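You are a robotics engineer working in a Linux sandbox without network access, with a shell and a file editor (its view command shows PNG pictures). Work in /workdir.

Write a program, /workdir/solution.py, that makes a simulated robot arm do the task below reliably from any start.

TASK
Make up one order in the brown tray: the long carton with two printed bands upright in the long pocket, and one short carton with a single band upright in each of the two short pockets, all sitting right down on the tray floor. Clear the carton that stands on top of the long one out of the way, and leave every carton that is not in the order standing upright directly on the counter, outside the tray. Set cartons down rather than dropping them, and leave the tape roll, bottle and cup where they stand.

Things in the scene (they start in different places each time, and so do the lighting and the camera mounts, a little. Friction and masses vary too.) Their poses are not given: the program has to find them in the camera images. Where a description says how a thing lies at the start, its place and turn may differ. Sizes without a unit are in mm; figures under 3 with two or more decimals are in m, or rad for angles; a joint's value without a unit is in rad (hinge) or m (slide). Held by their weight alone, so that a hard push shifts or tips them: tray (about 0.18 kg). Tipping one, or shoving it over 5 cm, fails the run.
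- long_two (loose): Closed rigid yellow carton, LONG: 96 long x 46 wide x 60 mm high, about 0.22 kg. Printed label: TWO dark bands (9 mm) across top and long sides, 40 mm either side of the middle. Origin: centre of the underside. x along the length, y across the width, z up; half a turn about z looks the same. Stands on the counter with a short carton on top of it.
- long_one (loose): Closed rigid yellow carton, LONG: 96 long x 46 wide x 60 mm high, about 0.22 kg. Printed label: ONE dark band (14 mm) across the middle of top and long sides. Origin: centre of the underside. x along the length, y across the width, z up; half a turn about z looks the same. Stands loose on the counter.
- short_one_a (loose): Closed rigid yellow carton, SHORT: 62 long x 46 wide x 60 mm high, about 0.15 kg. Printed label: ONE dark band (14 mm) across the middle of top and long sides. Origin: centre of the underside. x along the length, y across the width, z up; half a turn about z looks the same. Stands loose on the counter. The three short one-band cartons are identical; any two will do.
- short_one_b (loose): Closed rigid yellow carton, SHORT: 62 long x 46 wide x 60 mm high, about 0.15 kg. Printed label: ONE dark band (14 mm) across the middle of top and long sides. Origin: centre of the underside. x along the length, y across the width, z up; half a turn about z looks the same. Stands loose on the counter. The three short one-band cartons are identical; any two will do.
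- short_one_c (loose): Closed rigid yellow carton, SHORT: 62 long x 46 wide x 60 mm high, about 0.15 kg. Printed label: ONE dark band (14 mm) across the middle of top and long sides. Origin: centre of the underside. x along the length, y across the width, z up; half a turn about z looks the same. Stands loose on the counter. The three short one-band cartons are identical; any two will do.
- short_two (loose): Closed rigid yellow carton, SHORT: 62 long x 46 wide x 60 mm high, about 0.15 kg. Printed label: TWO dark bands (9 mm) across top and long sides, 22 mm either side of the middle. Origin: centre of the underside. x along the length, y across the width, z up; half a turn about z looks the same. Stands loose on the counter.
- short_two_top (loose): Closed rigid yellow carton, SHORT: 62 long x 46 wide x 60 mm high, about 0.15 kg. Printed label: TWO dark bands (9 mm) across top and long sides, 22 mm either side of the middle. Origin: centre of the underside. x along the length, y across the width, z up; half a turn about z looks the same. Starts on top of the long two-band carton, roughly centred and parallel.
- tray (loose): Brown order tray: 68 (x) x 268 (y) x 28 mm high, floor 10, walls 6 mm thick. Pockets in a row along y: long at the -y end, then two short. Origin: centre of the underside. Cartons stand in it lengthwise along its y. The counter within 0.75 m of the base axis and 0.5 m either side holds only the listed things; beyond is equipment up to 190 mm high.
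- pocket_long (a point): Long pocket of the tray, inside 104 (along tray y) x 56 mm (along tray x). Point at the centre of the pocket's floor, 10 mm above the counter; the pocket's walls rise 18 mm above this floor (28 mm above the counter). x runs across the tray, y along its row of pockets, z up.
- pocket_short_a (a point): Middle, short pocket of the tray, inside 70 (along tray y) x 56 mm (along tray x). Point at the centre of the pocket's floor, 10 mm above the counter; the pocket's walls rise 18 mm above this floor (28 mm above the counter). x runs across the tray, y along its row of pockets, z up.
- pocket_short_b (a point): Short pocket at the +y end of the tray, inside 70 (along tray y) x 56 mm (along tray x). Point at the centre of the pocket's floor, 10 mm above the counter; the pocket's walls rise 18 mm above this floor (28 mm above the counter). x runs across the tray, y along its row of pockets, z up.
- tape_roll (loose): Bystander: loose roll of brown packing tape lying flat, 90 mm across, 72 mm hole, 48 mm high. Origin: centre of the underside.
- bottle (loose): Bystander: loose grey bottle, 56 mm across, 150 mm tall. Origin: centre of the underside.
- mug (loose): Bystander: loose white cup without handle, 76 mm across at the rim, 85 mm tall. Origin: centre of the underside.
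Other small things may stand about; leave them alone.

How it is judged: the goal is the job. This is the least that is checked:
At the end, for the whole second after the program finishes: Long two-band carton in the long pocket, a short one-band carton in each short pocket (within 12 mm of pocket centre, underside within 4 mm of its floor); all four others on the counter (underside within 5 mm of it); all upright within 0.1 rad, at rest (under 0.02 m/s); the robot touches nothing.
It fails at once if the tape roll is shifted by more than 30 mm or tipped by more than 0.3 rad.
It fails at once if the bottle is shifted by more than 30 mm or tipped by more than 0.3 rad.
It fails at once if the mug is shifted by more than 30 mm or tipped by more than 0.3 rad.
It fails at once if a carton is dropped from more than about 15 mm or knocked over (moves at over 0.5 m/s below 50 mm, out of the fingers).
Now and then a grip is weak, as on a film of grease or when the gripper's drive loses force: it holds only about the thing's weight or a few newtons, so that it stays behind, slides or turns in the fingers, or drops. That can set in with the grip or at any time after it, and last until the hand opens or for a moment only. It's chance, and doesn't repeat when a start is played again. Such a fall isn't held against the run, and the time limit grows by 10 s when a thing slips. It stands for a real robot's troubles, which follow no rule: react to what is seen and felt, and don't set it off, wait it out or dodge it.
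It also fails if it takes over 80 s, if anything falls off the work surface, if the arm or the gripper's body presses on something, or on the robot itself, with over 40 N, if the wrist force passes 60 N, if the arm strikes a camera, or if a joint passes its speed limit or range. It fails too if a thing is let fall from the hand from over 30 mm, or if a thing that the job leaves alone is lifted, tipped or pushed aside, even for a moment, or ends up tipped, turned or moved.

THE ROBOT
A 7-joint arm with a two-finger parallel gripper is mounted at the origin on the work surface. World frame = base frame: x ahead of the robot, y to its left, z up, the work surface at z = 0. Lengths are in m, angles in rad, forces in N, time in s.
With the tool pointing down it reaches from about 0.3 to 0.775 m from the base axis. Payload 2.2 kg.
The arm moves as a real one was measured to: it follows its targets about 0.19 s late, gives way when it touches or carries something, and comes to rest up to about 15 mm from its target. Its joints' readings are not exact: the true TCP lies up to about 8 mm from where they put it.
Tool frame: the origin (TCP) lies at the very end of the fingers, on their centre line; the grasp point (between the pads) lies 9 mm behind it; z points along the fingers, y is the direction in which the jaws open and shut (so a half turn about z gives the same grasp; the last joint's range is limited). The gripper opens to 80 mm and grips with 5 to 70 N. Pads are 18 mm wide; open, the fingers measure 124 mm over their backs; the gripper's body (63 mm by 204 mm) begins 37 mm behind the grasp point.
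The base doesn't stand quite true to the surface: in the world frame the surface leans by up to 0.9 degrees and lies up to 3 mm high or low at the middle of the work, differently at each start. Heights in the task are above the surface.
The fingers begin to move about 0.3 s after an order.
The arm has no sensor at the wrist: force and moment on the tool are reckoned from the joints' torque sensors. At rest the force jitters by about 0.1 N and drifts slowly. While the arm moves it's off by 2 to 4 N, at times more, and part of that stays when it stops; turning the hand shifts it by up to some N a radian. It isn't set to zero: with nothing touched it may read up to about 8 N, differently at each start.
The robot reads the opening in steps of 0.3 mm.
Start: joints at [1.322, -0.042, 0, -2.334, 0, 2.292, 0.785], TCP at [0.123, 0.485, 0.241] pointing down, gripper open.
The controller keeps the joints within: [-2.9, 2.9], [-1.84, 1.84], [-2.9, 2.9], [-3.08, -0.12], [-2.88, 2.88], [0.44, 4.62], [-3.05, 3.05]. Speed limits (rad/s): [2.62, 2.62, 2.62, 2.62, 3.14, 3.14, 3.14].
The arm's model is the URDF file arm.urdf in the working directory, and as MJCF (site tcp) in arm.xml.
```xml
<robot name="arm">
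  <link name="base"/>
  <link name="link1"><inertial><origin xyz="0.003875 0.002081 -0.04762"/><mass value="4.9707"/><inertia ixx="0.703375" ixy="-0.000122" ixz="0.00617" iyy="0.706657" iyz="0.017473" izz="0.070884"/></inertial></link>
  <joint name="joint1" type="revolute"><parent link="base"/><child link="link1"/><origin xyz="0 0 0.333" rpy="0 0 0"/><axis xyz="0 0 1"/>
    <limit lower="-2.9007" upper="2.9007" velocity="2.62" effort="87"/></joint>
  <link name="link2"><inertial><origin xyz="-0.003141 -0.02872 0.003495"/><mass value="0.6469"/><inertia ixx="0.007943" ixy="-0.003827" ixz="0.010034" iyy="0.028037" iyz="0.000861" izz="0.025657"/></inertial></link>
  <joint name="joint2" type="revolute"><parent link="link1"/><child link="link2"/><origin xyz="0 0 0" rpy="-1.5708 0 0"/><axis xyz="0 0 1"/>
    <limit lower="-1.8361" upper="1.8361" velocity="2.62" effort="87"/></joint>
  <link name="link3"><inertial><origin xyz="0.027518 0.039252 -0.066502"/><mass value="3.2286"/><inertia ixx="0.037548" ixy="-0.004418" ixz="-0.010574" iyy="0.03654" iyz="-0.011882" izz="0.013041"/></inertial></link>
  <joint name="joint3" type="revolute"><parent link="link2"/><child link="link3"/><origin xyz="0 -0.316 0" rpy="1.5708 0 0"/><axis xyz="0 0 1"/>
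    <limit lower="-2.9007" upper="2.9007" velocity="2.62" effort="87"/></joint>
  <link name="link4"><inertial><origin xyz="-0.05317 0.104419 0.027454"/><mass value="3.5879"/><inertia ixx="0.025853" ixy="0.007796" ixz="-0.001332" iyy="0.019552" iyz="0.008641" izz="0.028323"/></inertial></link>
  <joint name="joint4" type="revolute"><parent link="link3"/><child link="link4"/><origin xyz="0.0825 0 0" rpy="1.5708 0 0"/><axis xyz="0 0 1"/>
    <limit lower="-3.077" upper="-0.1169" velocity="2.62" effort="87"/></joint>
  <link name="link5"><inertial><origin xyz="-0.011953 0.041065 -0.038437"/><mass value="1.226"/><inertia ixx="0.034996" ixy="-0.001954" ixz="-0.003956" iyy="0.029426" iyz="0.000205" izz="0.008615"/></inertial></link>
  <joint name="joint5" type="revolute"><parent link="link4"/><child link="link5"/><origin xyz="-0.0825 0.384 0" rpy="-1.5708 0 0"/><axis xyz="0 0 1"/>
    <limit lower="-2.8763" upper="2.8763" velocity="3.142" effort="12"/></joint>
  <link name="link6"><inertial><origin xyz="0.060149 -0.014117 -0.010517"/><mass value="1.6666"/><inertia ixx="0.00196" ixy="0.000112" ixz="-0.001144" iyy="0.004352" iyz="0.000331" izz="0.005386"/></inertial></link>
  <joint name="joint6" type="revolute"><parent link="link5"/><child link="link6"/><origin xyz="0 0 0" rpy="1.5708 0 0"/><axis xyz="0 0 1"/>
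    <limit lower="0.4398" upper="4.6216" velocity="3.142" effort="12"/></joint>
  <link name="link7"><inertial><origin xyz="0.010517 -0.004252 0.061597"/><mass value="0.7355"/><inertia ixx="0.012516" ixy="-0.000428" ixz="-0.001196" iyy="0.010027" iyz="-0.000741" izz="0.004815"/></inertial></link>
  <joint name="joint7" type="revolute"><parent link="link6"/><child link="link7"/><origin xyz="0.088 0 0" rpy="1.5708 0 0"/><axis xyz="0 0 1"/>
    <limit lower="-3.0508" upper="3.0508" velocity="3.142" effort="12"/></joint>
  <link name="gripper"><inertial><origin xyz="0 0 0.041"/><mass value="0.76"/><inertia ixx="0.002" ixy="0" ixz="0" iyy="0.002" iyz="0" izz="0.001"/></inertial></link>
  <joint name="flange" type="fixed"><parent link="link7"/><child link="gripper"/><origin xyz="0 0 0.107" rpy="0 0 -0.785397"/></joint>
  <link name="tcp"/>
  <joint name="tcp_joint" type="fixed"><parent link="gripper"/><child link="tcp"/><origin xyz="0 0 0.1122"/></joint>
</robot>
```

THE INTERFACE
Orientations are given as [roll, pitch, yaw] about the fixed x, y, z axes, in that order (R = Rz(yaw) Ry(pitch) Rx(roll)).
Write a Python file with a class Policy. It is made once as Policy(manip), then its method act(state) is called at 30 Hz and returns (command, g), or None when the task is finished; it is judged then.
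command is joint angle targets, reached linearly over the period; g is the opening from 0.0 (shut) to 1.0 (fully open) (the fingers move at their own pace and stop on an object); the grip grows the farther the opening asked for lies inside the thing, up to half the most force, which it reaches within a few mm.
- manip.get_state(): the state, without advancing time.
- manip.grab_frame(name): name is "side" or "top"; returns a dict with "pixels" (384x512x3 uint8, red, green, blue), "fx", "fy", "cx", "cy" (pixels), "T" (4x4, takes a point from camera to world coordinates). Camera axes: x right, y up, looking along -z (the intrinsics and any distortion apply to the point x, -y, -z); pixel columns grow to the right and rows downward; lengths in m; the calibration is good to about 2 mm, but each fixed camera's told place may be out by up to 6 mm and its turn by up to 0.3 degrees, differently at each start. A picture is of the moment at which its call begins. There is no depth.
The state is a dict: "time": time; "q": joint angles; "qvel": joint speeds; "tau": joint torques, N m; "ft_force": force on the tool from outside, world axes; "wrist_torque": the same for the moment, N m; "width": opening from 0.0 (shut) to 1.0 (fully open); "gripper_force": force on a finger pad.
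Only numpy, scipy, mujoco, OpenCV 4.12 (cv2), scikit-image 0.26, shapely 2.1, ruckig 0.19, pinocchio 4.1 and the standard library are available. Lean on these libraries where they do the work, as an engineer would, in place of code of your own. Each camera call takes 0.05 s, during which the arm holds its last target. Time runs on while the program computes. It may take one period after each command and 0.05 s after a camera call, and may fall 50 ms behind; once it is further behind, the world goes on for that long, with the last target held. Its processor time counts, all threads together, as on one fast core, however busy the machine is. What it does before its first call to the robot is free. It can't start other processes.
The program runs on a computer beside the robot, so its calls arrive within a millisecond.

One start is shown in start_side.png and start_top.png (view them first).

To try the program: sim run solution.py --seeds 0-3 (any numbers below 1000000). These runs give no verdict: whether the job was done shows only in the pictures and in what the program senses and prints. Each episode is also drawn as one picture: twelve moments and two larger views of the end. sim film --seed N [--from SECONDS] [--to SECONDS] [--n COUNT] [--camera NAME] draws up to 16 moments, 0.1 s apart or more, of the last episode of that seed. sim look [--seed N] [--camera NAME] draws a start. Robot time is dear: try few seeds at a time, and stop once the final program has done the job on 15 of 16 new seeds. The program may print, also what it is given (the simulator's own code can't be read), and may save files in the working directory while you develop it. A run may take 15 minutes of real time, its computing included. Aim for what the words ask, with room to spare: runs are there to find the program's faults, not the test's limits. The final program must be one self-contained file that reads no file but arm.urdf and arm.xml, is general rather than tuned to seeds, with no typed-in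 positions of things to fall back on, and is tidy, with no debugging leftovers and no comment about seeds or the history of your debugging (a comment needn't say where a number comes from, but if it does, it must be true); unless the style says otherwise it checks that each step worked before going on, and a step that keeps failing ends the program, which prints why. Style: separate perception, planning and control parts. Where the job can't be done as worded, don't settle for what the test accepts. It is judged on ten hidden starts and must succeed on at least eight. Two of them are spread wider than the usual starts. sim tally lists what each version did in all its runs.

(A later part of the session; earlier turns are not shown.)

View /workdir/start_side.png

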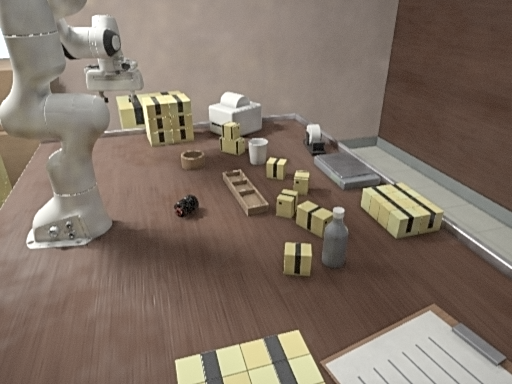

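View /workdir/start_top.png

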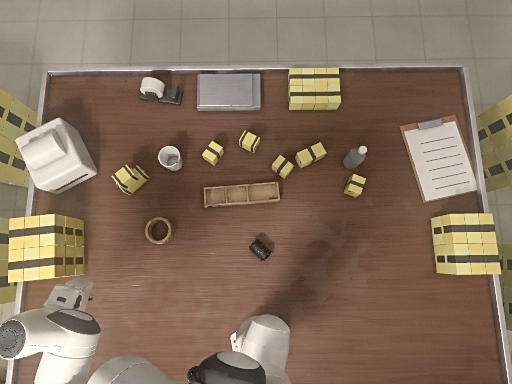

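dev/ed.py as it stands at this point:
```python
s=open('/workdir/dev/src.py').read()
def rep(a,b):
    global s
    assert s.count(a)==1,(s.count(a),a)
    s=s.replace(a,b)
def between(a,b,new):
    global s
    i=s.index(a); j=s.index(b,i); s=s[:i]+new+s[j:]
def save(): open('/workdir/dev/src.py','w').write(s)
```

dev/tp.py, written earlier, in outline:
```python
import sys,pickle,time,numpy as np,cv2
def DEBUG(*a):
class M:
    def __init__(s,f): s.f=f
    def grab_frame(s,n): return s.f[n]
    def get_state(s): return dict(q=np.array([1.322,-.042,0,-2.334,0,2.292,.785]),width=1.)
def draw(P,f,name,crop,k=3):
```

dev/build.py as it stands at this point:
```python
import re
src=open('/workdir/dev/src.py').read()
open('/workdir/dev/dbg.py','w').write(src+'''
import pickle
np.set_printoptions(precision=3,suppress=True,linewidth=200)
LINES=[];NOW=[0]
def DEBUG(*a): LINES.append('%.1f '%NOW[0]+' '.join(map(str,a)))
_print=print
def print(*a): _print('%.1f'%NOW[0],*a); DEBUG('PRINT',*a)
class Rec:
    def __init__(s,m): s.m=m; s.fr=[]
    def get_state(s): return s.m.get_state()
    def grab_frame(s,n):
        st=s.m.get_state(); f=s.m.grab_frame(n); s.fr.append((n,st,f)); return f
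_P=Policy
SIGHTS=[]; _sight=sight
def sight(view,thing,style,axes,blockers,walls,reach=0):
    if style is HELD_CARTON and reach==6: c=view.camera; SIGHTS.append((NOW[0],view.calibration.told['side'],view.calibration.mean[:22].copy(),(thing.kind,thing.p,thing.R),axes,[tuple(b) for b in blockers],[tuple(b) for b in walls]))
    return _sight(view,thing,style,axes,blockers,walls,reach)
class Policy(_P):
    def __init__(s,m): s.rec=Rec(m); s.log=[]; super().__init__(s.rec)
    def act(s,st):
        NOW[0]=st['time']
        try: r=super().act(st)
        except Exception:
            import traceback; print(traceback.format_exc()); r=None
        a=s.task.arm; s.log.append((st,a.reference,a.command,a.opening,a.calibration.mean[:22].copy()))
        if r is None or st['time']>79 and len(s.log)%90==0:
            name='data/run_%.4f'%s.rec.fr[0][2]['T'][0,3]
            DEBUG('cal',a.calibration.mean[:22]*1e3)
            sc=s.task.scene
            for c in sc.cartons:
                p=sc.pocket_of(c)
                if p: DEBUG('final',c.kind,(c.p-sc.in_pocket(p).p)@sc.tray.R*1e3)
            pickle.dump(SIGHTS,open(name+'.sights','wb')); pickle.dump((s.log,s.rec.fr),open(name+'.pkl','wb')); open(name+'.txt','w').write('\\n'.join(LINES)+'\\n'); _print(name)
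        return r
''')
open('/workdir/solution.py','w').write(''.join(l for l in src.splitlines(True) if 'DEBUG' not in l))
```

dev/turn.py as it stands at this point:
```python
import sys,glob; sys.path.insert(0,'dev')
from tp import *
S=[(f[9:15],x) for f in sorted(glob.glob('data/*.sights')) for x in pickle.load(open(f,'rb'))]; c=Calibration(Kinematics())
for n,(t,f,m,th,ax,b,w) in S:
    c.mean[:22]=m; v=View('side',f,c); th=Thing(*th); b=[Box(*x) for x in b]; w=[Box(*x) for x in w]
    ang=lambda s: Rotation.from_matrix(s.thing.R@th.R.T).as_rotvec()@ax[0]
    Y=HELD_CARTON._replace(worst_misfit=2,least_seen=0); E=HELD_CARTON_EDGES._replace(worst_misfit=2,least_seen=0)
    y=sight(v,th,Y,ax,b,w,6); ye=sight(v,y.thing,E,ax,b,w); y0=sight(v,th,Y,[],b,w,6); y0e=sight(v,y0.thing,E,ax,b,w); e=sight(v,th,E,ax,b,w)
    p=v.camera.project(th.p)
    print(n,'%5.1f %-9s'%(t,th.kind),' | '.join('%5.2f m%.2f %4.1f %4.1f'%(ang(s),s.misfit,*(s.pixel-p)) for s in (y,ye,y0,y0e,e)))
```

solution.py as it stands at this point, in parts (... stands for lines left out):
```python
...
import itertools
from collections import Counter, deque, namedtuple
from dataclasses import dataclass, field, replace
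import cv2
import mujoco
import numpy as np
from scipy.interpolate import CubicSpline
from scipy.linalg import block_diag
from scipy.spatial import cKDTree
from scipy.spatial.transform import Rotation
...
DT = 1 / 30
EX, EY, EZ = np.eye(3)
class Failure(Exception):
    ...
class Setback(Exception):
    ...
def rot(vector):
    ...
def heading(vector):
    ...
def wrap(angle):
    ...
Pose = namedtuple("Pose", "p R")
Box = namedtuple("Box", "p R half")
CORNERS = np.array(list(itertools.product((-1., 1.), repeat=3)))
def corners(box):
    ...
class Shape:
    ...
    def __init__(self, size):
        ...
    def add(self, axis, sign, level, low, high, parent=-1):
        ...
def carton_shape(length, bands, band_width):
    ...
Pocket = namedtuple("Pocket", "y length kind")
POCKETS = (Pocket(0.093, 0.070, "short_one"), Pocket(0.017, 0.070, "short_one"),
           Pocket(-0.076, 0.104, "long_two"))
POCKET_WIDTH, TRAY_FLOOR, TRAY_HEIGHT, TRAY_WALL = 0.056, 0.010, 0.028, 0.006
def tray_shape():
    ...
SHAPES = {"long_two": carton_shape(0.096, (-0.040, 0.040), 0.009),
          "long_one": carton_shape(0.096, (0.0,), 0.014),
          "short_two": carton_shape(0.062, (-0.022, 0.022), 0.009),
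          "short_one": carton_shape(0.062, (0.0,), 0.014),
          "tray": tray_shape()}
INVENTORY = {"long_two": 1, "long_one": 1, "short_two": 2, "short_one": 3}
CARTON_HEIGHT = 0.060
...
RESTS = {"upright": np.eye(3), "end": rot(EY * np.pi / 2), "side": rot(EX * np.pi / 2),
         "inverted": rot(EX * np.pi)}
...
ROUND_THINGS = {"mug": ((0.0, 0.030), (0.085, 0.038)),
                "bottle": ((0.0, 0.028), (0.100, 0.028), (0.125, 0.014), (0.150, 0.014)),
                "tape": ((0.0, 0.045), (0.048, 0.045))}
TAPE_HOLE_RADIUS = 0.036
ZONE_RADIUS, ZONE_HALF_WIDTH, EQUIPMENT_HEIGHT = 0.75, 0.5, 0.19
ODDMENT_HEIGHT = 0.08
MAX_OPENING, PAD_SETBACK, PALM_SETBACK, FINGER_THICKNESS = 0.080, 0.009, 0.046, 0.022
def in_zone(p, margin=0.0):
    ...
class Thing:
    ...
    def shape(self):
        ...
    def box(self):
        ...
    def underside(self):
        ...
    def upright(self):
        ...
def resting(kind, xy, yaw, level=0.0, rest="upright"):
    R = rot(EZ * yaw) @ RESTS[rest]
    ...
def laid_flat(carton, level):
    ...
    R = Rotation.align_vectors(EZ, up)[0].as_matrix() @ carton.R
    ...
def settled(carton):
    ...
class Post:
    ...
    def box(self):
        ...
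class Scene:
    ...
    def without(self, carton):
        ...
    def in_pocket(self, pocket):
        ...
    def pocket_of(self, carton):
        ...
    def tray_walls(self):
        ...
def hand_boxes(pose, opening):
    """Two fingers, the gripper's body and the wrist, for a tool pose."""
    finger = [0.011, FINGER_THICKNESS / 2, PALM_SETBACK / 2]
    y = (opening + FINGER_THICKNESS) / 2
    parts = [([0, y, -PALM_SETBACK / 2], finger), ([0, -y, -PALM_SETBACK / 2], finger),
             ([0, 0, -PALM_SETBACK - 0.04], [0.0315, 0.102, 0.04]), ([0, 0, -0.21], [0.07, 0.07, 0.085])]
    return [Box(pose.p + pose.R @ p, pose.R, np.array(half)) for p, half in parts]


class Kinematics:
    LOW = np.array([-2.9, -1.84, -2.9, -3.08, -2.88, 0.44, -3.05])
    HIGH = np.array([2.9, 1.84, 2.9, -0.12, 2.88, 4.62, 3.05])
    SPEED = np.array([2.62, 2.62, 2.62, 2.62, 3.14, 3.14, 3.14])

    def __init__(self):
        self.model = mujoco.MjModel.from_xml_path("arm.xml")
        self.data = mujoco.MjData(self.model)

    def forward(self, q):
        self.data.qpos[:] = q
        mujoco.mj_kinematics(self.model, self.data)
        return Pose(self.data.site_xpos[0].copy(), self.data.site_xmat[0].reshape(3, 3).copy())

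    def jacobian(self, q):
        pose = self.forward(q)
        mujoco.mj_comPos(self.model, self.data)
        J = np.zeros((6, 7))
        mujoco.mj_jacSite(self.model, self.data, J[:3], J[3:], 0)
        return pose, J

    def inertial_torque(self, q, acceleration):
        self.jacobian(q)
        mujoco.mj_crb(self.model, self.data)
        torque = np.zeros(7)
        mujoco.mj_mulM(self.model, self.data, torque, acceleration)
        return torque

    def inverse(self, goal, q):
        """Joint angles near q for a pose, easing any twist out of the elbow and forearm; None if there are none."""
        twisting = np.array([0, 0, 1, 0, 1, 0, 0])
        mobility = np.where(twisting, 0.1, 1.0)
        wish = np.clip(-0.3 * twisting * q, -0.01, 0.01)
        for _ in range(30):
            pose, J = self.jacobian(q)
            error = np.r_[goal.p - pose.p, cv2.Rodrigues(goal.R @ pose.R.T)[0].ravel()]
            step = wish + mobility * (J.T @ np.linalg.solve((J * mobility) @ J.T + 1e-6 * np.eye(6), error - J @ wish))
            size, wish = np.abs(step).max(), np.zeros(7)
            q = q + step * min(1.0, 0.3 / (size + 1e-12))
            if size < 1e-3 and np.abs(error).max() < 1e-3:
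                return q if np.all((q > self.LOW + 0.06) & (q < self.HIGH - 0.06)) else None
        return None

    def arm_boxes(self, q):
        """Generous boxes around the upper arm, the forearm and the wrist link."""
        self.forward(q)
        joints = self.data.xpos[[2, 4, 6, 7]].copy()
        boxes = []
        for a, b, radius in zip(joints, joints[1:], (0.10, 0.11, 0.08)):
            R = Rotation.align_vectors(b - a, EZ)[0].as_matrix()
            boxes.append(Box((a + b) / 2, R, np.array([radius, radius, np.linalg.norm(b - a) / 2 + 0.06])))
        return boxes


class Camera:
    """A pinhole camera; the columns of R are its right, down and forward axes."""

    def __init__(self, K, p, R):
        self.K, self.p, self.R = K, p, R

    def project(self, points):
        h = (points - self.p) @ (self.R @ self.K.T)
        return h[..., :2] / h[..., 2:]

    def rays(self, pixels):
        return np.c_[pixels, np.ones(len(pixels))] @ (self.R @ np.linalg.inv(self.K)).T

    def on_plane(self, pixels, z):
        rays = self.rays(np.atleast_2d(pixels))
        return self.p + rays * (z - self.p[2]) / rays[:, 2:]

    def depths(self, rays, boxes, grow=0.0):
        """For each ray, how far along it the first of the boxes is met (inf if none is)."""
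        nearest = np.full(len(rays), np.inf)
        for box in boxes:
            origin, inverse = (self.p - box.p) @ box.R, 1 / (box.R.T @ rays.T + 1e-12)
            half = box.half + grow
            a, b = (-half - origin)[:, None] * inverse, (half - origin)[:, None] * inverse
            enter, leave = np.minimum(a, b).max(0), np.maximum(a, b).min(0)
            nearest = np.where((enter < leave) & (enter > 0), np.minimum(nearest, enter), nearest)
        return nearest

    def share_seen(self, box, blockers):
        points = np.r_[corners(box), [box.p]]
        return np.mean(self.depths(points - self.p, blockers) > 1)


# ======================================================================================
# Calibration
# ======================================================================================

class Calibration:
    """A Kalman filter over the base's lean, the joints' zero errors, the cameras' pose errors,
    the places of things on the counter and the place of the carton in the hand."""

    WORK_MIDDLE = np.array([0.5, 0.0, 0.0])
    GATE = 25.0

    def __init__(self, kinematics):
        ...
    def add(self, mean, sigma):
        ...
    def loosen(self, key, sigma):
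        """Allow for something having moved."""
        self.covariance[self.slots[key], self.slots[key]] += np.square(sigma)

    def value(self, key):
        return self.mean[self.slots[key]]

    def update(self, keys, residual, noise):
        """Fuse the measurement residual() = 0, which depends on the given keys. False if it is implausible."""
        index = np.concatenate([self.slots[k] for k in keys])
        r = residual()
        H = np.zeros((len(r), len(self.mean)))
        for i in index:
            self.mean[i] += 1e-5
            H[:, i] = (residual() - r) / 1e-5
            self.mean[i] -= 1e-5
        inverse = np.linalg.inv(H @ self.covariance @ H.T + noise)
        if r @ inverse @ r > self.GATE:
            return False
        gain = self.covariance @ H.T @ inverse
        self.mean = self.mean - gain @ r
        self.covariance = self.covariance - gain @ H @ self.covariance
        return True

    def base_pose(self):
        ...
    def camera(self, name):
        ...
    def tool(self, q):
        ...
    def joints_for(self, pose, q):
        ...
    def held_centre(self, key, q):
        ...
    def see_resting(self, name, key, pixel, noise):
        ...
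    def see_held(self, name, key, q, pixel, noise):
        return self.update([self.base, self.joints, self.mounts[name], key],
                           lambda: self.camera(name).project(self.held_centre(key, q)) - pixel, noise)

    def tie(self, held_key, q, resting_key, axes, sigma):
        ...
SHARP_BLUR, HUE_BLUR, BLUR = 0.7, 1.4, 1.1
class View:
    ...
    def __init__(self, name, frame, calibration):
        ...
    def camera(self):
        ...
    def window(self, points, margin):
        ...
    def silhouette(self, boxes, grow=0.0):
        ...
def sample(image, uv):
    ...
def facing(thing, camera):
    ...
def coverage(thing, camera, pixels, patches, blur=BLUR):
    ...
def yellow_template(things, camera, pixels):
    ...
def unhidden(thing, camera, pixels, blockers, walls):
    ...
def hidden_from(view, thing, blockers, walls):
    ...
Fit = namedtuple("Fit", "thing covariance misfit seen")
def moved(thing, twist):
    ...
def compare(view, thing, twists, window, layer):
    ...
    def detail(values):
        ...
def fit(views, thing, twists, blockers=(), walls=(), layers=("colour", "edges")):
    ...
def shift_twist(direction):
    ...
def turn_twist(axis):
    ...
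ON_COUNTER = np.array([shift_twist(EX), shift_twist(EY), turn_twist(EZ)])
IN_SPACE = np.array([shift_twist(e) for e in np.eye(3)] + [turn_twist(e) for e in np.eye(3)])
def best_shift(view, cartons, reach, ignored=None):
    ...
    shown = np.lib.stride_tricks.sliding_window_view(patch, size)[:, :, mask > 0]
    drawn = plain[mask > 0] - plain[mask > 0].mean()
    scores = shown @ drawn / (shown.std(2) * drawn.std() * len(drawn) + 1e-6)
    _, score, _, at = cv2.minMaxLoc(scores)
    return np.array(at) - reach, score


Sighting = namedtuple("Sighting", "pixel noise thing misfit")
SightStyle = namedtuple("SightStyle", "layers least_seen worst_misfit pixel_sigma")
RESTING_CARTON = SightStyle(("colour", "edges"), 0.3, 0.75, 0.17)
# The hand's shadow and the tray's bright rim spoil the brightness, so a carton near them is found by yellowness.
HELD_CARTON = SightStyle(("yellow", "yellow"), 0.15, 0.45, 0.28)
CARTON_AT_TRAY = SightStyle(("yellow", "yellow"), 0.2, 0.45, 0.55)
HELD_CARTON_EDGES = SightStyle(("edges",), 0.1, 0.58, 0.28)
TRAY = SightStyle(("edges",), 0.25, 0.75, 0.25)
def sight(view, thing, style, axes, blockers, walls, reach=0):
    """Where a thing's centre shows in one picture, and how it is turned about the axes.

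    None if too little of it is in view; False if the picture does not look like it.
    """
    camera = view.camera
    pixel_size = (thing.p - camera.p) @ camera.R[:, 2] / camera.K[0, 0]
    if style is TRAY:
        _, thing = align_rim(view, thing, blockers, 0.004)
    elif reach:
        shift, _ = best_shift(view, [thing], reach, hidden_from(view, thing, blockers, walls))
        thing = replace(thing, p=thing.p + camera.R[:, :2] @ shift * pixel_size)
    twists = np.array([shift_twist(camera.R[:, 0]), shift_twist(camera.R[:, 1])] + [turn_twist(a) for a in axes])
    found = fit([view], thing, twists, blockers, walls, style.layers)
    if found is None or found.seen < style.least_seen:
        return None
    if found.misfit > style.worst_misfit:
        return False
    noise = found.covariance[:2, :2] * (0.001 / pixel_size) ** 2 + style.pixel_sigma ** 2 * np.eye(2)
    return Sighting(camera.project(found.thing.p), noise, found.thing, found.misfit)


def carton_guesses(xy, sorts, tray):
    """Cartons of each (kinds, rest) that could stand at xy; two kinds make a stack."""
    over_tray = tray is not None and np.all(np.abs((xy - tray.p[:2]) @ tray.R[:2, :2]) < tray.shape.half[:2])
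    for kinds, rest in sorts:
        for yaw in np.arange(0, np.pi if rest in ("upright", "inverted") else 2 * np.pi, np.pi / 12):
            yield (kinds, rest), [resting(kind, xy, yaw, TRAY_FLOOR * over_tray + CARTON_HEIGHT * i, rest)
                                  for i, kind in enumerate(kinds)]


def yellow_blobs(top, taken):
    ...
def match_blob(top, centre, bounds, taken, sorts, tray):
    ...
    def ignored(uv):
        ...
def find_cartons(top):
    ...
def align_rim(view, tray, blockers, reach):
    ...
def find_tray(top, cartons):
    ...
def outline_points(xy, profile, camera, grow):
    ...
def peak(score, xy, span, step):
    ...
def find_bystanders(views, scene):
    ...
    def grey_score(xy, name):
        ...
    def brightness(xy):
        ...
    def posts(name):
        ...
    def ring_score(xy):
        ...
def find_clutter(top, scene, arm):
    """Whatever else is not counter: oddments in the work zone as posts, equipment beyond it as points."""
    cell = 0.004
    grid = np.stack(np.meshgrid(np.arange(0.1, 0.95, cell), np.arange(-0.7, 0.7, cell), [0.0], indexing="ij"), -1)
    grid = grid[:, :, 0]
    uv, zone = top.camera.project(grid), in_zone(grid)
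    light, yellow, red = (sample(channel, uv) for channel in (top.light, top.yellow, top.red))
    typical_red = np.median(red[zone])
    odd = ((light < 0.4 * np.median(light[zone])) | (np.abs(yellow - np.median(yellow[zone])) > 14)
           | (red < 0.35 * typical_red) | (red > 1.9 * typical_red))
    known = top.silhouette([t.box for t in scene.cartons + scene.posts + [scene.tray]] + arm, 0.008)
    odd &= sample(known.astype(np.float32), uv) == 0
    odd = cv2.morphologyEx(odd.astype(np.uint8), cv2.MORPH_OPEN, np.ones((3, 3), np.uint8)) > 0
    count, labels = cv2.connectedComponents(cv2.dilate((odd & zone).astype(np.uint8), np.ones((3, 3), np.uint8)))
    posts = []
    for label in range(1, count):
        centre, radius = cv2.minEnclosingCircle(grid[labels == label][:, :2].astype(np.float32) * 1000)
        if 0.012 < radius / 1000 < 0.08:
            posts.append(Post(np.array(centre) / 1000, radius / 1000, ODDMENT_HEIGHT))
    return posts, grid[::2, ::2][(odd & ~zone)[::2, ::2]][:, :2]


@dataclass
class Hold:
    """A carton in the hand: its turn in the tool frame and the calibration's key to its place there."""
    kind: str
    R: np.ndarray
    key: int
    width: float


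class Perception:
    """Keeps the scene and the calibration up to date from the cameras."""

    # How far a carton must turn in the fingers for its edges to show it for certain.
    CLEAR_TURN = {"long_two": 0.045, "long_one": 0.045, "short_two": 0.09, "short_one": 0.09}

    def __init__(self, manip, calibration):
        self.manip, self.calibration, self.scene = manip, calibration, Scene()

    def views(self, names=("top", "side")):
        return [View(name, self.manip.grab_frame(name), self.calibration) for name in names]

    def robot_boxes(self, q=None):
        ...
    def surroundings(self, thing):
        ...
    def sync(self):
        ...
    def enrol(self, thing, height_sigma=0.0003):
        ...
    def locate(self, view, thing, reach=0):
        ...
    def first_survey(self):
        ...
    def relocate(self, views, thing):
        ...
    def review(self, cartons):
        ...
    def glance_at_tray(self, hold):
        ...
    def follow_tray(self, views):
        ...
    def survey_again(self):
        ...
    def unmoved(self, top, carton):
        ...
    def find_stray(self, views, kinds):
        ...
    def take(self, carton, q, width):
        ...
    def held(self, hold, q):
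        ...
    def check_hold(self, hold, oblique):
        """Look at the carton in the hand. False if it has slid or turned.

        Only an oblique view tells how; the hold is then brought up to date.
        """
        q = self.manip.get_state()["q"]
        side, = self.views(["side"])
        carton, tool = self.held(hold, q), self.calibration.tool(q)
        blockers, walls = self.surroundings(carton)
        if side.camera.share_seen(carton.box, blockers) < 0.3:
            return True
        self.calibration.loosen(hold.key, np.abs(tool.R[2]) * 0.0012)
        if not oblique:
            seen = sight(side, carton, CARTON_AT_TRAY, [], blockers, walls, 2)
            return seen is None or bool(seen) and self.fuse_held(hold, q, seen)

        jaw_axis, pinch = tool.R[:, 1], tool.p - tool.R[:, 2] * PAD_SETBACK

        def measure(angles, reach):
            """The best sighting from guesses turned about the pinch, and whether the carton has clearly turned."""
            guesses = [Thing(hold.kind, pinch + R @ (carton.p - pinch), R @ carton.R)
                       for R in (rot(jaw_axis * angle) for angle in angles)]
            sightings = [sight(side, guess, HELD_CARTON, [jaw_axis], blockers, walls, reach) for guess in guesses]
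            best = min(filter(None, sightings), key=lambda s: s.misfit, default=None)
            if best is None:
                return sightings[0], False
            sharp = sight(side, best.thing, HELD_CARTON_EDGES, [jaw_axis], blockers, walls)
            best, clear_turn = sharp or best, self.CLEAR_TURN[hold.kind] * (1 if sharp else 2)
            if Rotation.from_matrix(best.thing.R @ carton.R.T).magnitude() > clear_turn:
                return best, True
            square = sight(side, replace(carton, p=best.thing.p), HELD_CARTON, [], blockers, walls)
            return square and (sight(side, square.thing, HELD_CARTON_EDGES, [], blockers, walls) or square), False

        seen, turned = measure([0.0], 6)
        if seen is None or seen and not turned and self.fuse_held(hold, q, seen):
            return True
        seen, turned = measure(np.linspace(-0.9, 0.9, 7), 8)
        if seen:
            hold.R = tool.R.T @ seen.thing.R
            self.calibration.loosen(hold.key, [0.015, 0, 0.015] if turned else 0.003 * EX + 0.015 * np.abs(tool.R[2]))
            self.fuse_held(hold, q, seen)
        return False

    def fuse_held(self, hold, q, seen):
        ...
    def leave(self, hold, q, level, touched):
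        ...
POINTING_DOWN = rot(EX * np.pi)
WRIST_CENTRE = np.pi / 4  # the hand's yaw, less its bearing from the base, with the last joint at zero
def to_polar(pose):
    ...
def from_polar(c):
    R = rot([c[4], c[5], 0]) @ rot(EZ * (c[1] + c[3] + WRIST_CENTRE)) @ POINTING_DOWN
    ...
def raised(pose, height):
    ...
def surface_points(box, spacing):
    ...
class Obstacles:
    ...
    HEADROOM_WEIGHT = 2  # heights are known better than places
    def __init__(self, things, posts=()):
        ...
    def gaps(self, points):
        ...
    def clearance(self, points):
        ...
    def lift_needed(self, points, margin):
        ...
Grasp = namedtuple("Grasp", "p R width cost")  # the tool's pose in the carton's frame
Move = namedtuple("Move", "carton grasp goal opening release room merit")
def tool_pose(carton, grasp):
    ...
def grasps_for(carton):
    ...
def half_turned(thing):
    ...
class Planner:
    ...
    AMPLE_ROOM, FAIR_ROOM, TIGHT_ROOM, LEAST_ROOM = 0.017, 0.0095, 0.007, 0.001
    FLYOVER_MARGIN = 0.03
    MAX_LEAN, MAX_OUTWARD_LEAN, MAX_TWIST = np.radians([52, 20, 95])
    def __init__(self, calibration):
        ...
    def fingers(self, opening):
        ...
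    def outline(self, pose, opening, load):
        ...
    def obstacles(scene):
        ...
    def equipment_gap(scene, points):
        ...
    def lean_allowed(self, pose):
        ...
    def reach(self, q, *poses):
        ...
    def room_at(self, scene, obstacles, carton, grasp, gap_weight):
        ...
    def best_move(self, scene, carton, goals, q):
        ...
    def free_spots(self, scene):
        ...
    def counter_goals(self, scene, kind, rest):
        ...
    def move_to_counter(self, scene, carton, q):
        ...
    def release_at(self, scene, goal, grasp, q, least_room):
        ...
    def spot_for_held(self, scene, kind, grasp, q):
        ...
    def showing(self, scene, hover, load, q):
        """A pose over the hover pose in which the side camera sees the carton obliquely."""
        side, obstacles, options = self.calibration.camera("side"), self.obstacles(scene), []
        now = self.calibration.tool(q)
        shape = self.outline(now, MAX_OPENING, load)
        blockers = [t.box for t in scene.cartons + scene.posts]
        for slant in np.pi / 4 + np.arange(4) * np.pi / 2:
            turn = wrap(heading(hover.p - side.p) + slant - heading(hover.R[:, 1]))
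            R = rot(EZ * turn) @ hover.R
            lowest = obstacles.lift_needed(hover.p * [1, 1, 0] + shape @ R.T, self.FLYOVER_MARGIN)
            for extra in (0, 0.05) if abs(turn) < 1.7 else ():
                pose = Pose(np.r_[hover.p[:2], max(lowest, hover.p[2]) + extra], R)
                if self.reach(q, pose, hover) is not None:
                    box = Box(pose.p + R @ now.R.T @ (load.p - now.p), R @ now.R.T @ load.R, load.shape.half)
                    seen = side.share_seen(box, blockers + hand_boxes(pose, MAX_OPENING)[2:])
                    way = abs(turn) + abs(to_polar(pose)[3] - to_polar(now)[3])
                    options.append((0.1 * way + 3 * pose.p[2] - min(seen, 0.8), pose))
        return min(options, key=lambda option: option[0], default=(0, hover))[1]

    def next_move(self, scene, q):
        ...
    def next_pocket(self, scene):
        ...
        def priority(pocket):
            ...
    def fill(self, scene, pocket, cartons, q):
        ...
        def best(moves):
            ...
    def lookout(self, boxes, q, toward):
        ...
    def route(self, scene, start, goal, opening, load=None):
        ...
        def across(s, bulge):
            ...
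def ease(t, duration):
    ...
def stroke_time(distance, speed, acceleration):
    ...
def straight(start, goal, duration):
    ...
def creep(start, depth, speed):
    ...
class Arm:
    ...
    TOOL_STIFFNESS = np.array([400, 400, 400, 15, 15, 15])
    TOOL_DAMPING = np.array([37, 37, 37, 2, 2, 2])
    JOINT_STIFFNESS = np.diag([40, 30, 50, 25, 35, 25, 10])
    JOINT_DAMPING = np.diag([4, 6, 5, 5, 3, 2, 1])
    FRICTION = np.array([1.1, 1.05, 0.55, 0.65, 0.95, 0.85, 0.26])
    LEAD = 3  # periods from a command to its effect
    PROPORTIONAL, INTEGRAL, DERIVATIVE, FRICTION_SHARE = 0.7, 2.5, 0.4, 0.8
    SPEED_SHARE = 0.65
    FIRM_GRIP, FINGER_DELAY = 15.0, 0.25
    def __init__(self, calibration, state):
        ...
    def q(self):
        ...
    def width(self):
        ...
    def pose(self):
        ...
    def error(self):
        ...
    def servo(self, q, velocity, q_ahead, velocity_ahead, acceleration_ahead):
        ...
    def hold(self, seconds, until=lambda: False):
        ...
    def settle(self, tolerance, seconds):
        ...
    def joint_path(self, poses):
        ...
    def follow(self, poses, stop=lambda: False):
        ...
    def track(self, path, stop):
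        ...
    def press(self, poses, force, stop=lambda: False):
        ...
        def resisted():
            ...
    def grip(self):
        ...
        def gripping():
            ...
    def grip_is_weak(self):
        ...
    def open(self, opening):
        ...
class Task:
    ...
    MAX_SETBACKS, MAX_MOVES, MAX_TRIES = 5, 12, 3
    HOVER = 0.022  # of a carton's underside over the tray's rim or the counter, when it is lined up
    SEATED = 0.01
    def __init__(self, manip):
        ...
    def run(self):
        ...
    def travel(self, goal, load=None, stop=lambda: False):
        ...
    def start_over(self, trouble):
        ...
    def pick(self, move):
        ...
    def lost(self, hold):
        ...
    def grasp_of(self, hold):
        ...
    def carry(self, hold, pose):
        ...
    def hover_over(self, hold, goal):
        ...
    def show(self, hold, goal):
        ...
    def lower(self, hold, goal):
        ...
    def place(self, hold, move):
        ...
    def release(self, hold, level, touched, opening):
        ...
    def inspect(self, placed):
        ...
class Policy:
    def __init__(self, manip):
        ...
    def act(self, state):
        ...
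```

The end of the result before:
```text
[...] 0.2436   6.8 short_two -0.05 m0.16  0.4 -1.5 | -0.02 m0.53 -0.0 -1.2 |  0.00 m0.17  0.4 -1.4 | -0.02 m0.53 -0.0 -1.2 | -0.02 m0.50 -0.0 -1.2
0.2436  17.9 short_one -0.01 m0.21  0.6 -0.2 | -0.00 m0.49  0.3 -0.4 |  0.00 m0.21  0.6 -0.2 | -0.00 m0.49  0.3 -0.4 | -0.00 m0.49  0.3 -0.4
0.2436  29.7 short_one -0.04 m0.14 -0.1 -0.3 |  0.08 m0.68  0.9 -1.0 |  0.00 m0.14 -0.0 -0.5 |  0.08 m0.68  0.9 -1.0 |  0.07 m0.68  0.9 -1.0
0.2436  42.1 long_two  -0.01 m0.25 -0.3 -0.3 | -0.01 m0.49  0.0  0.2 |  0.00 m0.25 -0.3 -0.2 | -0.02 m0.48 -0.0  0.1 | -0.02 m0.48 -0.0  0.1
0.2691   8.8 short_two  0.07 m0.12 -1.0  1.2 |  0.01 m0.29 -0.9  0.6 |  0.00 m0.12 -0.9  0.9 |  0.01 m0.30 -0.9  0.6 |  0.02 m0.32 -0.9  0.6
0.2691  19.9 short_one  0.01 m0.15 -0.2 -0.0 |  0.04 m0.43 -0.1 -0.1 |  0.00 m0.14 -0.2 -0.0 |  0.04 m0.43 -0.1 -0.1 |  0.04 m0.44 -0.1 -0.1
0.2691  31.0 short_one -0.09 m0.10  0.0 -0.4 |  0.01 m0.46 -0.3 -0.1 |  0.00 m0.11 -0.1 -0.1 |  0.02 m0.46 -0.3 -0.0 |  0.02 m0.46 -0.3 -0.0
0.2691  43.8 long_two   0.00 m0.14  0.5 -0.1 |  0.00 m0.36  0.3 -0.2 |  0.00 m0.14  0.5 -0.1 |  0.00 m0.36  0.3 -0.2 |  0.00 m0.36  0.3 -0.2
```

```bash
cd /workdir && export OMP_NUM_THREADS=1; cp dev/src.py dev/src_v1.py; python - <<'E'
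import sys; sys.path.insert(0,'dev')
from ed import *
s=open('dev/src.py').read()
a=s.index("        jaw_axis, pinch = tool.R[:, 1]"); b=s.index("        if seen:\n            hold.R = tool.R.T")
rep(s[a:b],'''        seen, turned = sight_held(side, carton, tool, [0.0], blockers, walls)
        if seen is None or seen and not turned and self.fuse_held(hold, q, seen):
            return True
        seen, turned = sight_held(side, carton, tool, np.linspace(-0.9, 0.9, 7), blockers, walls)
''')
rep('''    # How far a carton must turn in the fingers for its edges to show it for certain.
    CLEAR_TURN = {"long_two": 0.045, "long_one": 0.045, "short_two": 0.09, "short_one": 0.09}

''','')
rep('''def carton_guesses(''','''def sight_held(view, carton, tool, turns, blockers, walls):
    """Find a carton in the hand, starting from several turns about the pinch: (sighting, whether it has turned).

    A turn is believed only if it is plain to see and explains the picture better than none does.
    """
    jaw_axis, pinch = tool.R[:, 1], tool.p - tool.R[:, 2] * PAD_SETBACK
    guesses = [Thing(carton.kind, pinch + R @ (carton.p - pinch), R @ carton.R)
               for R in (rot(jaw_axis * turn) for turn in turns)]
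    sightings = [sight(view, guess, HELD_CARTON, [jaw_axis], blockers, walls, 7) for guess in guesses]
    rough = min(filter(None, sightings), key=lambda s: s.misfit, default=None)
    if rough is None:
        return sightings[0], False
    sharp = sight(view, rough.thing, HELD_CARTON_EDGES, [jaw_axis], blockers, walls)
    best = sharp or rough
    square_rough = sight(view, replace(carton, p=best.thing.p), HELD_CARTON, [], blockers, walls)
    square_sharp = square_rough and sight(view, square_rough.thing, HELD_CARTON_EDGES, [], blockers, walls)
    turn = Rotation.from_matrix(best.thing.R @ carton.R.T).magnitude()
    plain = 0.045 if carton.kind.startswith("long") else 0.09
    DEBUG('  hold turn', turn)
    if sharp:
        turned = turn > plain and not (square_sharp and square_sharp.misfit < 1.08 * sharp.misfit)
    else:
        turned = turn > 2 * plain and not square_sharp and not (square_rough and square_rough.misfit < 1.15 * rough.misfit)
    return (best if turned else square_sharp or square_rough), turned


def carton_guesses(''')
save()
E
sed -i 's/reach==6/reach==7 and (not SIGHTS or SIGHTS[-1][0]!=NOW[0])/' dev/build.py
cat > dev/turn.py <<'E'
import sys,glob; sys.path.insert(0,'dev')
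from tp import *
S=[(f[9:15],x) for f in sorted(glob.glob('data/*.sights')) for x in pickle.load(open(f,'rb'))]; c=Calibration(Kinematics())
for n,(t,f,m,th,ax,b,w) in S:
    c.mean[:22]=m; v=View('side',f,c); th=Thing(*th); b=[Box(*x) for x in b]; w=[Box(*x) for x in w]
    fg=[x for x in b if abs(x.half[2]-PALM_SETBACK/2)<1e-9]; R=fg[0].R; tool=Pose((fg[0].p+fg[1].p)/2+R[:,2]*PALM_SETBACK/2,R)
    pinch=tool.p-R[:,2]*PAD_SETBACK; out=[]
    for a,sl in ((0,0),(0,.008),(.12,0),(-.2,0),(.35,.004),(-.6,0)):
        Q=rot(R[:,1]*a); g=Thing(th.kind,pinch+Q@(th.p+EZ*sl-pinch),Q@th.R)
        s,tu=sight_held(v,g,tool,[0.],b,w)
        if s is False or tu or sl: s,tu=sight_held(v,g,tool,np.linspace(-.9,.9,7),b,w)
        out.append('%s %5.2f %4.1f %4.1f'%('T' if tu else '-',Rotation.from_matrix(s.thing.R@th.R.T).as_rotvec()@ax[0],*(s.pixel-v.camera.project(th.p))) if s else '%17s'%s)
    print(n,'%5.1f %-9s'%(t,th.kind),' | '.join(out))
E
python dev/turn.py
```

```text
0.2146   8.2 short_two -  0.00 -0.9 -0.2 | -  0.00 -0.9 -0.3 | T -0.06 -0.9 -0.1 | - -0.20 -0.7  0.2 | T -0.07 -0.9 -0.1 | T -0.06 -0.9 -0.1
0.2146  28.6 short_one -  0.00  0.4  0.0 | -  0.00  0.4  0.1 | -  0.12  0.6 -0.5 | T  0.06  0.4 -0.2 | T  0.06  0.4 -0.2 | T  0.06  0.4 -0.2
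0.2146  38.0 short_one -  0.00 -0.3  0.2 | -  0.00 -0.2  0.2 | -  0.12 -0.1 -0.5 | T  0.04 -0.2 -0.0 | T  0.05 -0.2 -0.1 | T  0.04 -0.2 -0.0
0.2146  50.2 short_one -  0.00 -0.6  0.8 | -  0.00 -0.7  3.2 | -  0.12 -0.8  2.7 | - -0.20 12.7  3.6 | -  0.35 -1.0  2.2 | - -0.60 10.5  8.4
0.2146  55.7 short_one T -0.35 -1.5  0.7 | T -0.35 -1.5  0.7 | T -0.35 -1.5  0.7 | T -0.35 -1.5  0.7 | T -0.35 -1.5  0.7 | T -0.35 -1.5  0.7
0.2146  68.5 long_two  -  0.00 -0.4  0.2 | -  0.00 -0.4  0.2 | T  0.00 -0.4  0.2 | T  0.00 -0.4  0.2 | T  0.00 -0.4  0.2 | T  0.00 -0.4  0.2
0.2216   7.6 short_two -  0.00 -1.1  0.1 | -  0.00 -1.1  0.1 | T  0.02 -1.1  0.2 | T  0.02 -1.1  0.2 | T  0.01 -1.1  0.2 | T  0.02 -1.2  0.2
0.2216  20.3 long_two  -  0.00 -0.9  2.0 | T -0.07 -0.9  1.2 | T -0.06 -0.9  1.1 | T -0.06 -0.9  1.3 | T -0.07 -0.9  1.2 | T -0.07 -0.9  1.2
0.2216  30.7 short_one -  0.00 -0.1 -0.0 | -  0.00 -0.1  0.0 | -  0.12  0.2 -0.5 | T  0.03  0.0 -0.1 | T  0.03  0.0 -0.1 | T  0.03  0.0 -0.1
0.2216  42.5 short_one -  0.00 -0.2 -0.0 | -  0.00 -0.2 -0.0 | T  0.01 -0.1 -0.1 | T  0.01 -0.1 -0.1 | T  0.00 -0.2 -0.0 | T  0.01 -0.2 -0.1
0.2254   6.5 short_two -  0.00 -0.4 -0.4 | -  0.00 -0.3 -0.4 | -  0.12 -0.4 -0.6 | - -0.20 -0.2  0.1 | T -0.06 -0.3 -0.3 | T -0.06 -0.3 -0.3
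0.2254  17.5 short_one -  0.00 -0.2 -0.0 | -  0.00 -0.1 -0.1 | -  0.12  0.1 -0.4 | T -0.04 -0.2  0.2 | T -0.03 -0.2  0.1 | T -0.04 -0.2  0.2
0.2254  28.3 short_one -  0.00 -0.2  0.3 | -  0.00 -0.2  0.0 | T -0.03 -0.3  0.5 | T -0.04 -0.3  0.5 | T  0.90 -0.7 -6.2 | T -0.03 -0.3  0.5
0.2254  39.1 long_two  -  0.00  1.8 -0.6 | -  0.00  1.8 -0.6 | -  0.12  1.8 -0.3 | - -0.20  2.1 -1.4 | T  0.00  1.7 -0.5 | T -0.05  1.7 -0.7
0.2369   8.5 short_two -  0.00 -3.6 -1.2 | -  0.00 -3.6 -1.2 | T  0.01 -3.6 -1.2 | T  0.01 -3.6 -1.2 | T  0.01 -3.6 -1.3 | T -0.04 -3.5 -1.7
0.2369  19.6 short_one -  0.00 -0.2 -0.8 | -  0.00 -0.2 -0.8 | -  0.12  0.5 -0.9 | T  0.05 -0.0 -0.9 | T  0.05 -0.1 -0.9 | T  0.05 -0.1 -0.9
0.2369  31.0 short_one -  0.00 -0.2 -0.5 | -  0.00 -0.1 -0.5 | -  0.12 -0.1 -0.0 | T  0.05 -0.2 -0.3 | T  0.05 -0.1 -0.3 | T  0.06 -0.2 -0.2
0.2369  43.4 long_two  -  0.00  0.2  0.1 | -  0.00  0.2  0.1 | T -0.00  0.3  0.2 | T -0.00  0.2  0.2 | T -0.00  0.2  0.2 | T -0.00  0.3  0.1
0.2417   7.3 short_two -  0.00 -1.2 -0.9 | -  0.00 -1.2 -1.1 | T -0.08 -1.3 -0.6 | - -0.20 -1.5 -0.3 | T -0.08 -1.4 -0.7 | T -0.08 -1.4 -0.7
0.2417  17.2 short_one -  0.00 -0.3 -0.1 | -  0.00 -0.3 -0.1 | T -0.09 -0.4  0.0 | - -0.20 -0.6  0.2 | T -0.08 -0.4 -0.0 | T -0.09 -0.4 -0.0
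0.2417  27.7 short_one -  0.00 -0.2 -0.4 | -  0.00 -0.3 -0.4 | -  0.12  0.0 -0.7 | - -0.20 -0.7  0.6 | T  0.01 -0.2 -0.4 | T  0.01 -0.2 -0.4
0.2417  38.5 long_two  -  0.00 -1.5 -0.5 | -  0.00 -1.5 -0.5 | T -0.03 -1.5 -0.1 | T -0.03 -1.5 -0.1 | T -0.03 -1.5 -0.0 | T -0.03 -1.5 -0.1
0.2426   6.0 short_two -  0.00 -1.7  0.5 | -  0.00 -1.7  0.4 | T -0.02 -1.7  0.6 | T -0.02 -1.7  0.6 | T -0.02 -1.7  0.6 | T -0.02 -1.7  0.6
0.2426  18.0 short_one -  0.00 -0.3 -0.3 | -  0.00 -0.3 -0.3 | T -0.00 -0.3 -0.2 | T -0.00 -0.3 -0.2 | T -0.00 -0.3 -0.3 | T -0.00 -0.3 -0.3
0.2426  28.3 short_one -  0.00  0.7  0.6 | -  0.00  0.7  0.6 | -  0.12  0.6  1.1 | - -0.20  1.0  0.1 | T  1.66  0.5  0.6 | T  0.12  0.6  1.1
0.2426  39.2 long_two  -  0.00 -0.2  0.2 | -  0.00 -0.2  0.2 | T  0.00 -0.2  0.2 | T  0.00 -0.2  0.2 | T  0.00 -0.2  0.2 | T  0.00 -0.2  0.2
0.2436   6.8 short_two -  0.00 -0.0 -1.1 | -  0.00 -0.0 -1.2 | T -0.02 -0.0 -1.2 | T -0.02 -0.0 -1.2 | T -0.02 -0.0 -1.2 | T -0.02 -0.0 -1.2
0.2436  17.9 short_one -  0.00  0.3 -0.4 | -  0.00  0.3 -0.4 | T  0.00  0.3 -0.4 | T  0.00  0.3 -0.4 | T -0.00  0.3 -0.4 | T  0.00  0.3 -0.4
0.2436  29.7 short_one -  0.00 -0.0 -0.5 | -  0.00 -0.0 -0.5 | -  0.12  0.3 -0.9 | - -0.20 -0.8  0.6 | T -0.04 -0.1 -0.3 | T -0.04 -0.1 -0.3
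0.2436  42.1 long_two  -  0.00 -0.0  0.4 | -  0.00 -0.0  0.4 | T -0.02  0.0  0.1 | T -0.02  0.0  0.1 | T -0.01  0.0  0.2 | T -0.01  0.0  0.2
0.2691   8.8 short_two -  0.00 -0.9  0.5 | -  0.00 -0.9  0.5 | T  0.01 -0.9  0.6 | T  0.01 -0.9  0.6 | T  0.01 -0.9  0.5 | T  0.02 -0.9  0.6
0.2691  19.9 short_one -  0.00 -0.2  0.0 | -  0.00 -0.2 -0.0 | -  0.12  0.2 -0.3 | T  0.03 -0.1 -0.1 | T  0.04 -0.1 -0.1 | T  0.04 -0.1 -0.1
0.2691  31.0 short_one -  0.00 -0.2 -0.1 | -  0.00 -0.2 -0.2 | T  0.01 -0.3 -0.0 | T  0.01 -0.3 -0.0 | T  0.01 -0.3 -0.1 | - -0.60 -0.8  3.6
0.2691  43.8 long_two  -  0.00  0.3 -0.2 | -  0.00  0.3 -0.2 | T  0.00  0.3 -0.2 | T  0.00  0.3 -0.1 | T  0.00  0.3 -0.1 | T  0.00  0.3 -0.2
```

```bash
cd /workdir && export OMP_NUM_THREADS=1; python - <<'E'
import sys; sys.path.insert(0,'dev')
from ed import *
rep('"pixel noise thing misfit")','"pixel noise thing misfit seen")')
rep('found.thing, found.misfit)\n\n','found.thing, found.misfit, found.seen)\n\n')
rep('''    jaw_axis, pinch = tool.R[:, 1], tool.p - tool.R[:, 2] * PAD_SETBACK
    guesses''','''    def doubt(sighting):
        return sighting.misfit / np.sqrt(sighting.seen) if sighting else np.inf

    jaw_axis, pinch = tool.R[:, 1], tool.p - tool.R[:, 2] * PAD_SETBACK
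    guesses''')
rep('''    rough = min(filter(None, sightings), key=lambda s: s.misfit, default=None)
    if rough is None:
        return sightings[0], False
''','''    rough = min(sightings, key=doubt)
    if not rough:
        return rough, False
''')
rep('turned = turn > plain and not (square_sharp and square_sharp.misfit < 1.08 * sharp.misfit)','turned = turn > plain and doubt(square_sharp) > 1.08 * doubt(sharp)')
rep('turned = turn > 2 * plain and not square_sharp and not (square_rough and square_rough.misfit < 1.15 * rough.misfit)','turned = turn > 2 * plain and not square_sharp and doubt(square_rough) > 1.15 * doubt(rough)')
rep('''"""A pose over the hover pose in which the side camera sees the carton obliquely."""''','''"""A pose over the hover pose in which the side camera sees the carton obliquely and apart from the others."""''')
rep('''        blockers = [t.box for t in scene.cartons + scene.posts]
        for slant''','''        cartons, posts = [c.box for c in scene.cartons], [p.box for p in scene.posts]
        for slant''')
rep('for extra in (0, 0.05) if','for extra in (0, 0.025, 0.05) if')
rep('''                    seen = side.share_seen(box, blockers + hand_boxes(pose, MAX_OPENING)[2:])
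''','''                    seen = side.share_seen(box, cartons + posts + hand_boxes(pose, MAX_OPENING)[2:])
                    overlap = np.isfinite(side.depths(surface_points(box, 0.03) - side.p, cartons, 0.004)).mean()
''')
rep('options.append((0.1 * way + 3 * pose.p[2] - min(seen, 0.8), pose))','options.append((0.1 * way + 3 * pose.p[2] - min(seen, 0.8) + 0.7 * overlap, pose))')
# hover look: a stricter gate
rep('''    def update(self, keys, residual, noise):''','''    def update(self, keys, residual, noise, gate=25.0):''')
rep("if r @ inverse @ r > self.GATE:","if r @ inverse @ r > gate:")
rep("    GATE = 25.0\n","")
rep('''self.held_centre(key, q)) - pixel, noise)''','''self.held_centre(key, q)) - pixel, noise, gate=16.0)''')
save()
E
python dev/turn.py | grep -E "0.2146  50|28.3|0.2691  31|0.2146  55"; grep -h -A1 -E "sight side" data/run_*.txt | grep -E "chi [1-9][0-9]\." | grep -v e-0| head -20; python dev/build.py
```

```text
0.2146  50.2 short_one -  0.00 -0.6  0.8 | -  0.00 -0.7  3.2 | -  0.12 -0.8  2.7 | - -0.20 12.7  3.6 | -  0.35 -1.0  2.2 | - -0.60 10.5  8.4
0.2146  55.7 short_one T -0.35 -1.5  0.7 | T -0.35 -1.5  0.7 | T -0.35 -1.5  0.7 | T -0.35 -1.5  0.7 | T -0.35 -1.5  0.7 | T -0.35 -1.5  0.7
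0.2254  28.3 short_one -  0.00 -0.2  0.3 | -  0.00 -0.2  0.0 | T -0.03 -0.3  0.5 | T -0.03 -0.3  0.5 | T  0.90 -0.7 -6.2 | T -0.03 -0.3  0.5
0.2426  28.3 short_one -  0.00  0.7  0.6 | -  0.00  0.7  0.6 | -  0.12  0.6  1.1 | - -0.20  1.0  0.1 | T  1.66  0.5  0.6 | - -0.60  0.9  2.6
0.2691  31.0 short_one -  0.00 -0.2 -0.1 | -  0.00 -0.2 -0.2 | T -0.02 -0.2 -0.3 | T  0.01 -0.3 -0.0 | T  0.01 -0.3 -0.1 | - -0.60 -0.8  3.6
52.0    upd [0.268 4.191] chi 19.920280978307943 sd [0.856 0.621]
61.6    upd [ 0.181 -3.442] chi 17.297282370827407 sd [0.583 0.822]
39.1    upd [-1.784  0.603] chi 11.345035087036829 sd [0.406 0.38 ]
34.3    upd [-1.075 -0.037] chi 13.449138250311032 sd [0.229 0.177]
45.1    upd [-1.318  0.048] chi 22.787118955552376 sd [0.198 0.181]
```

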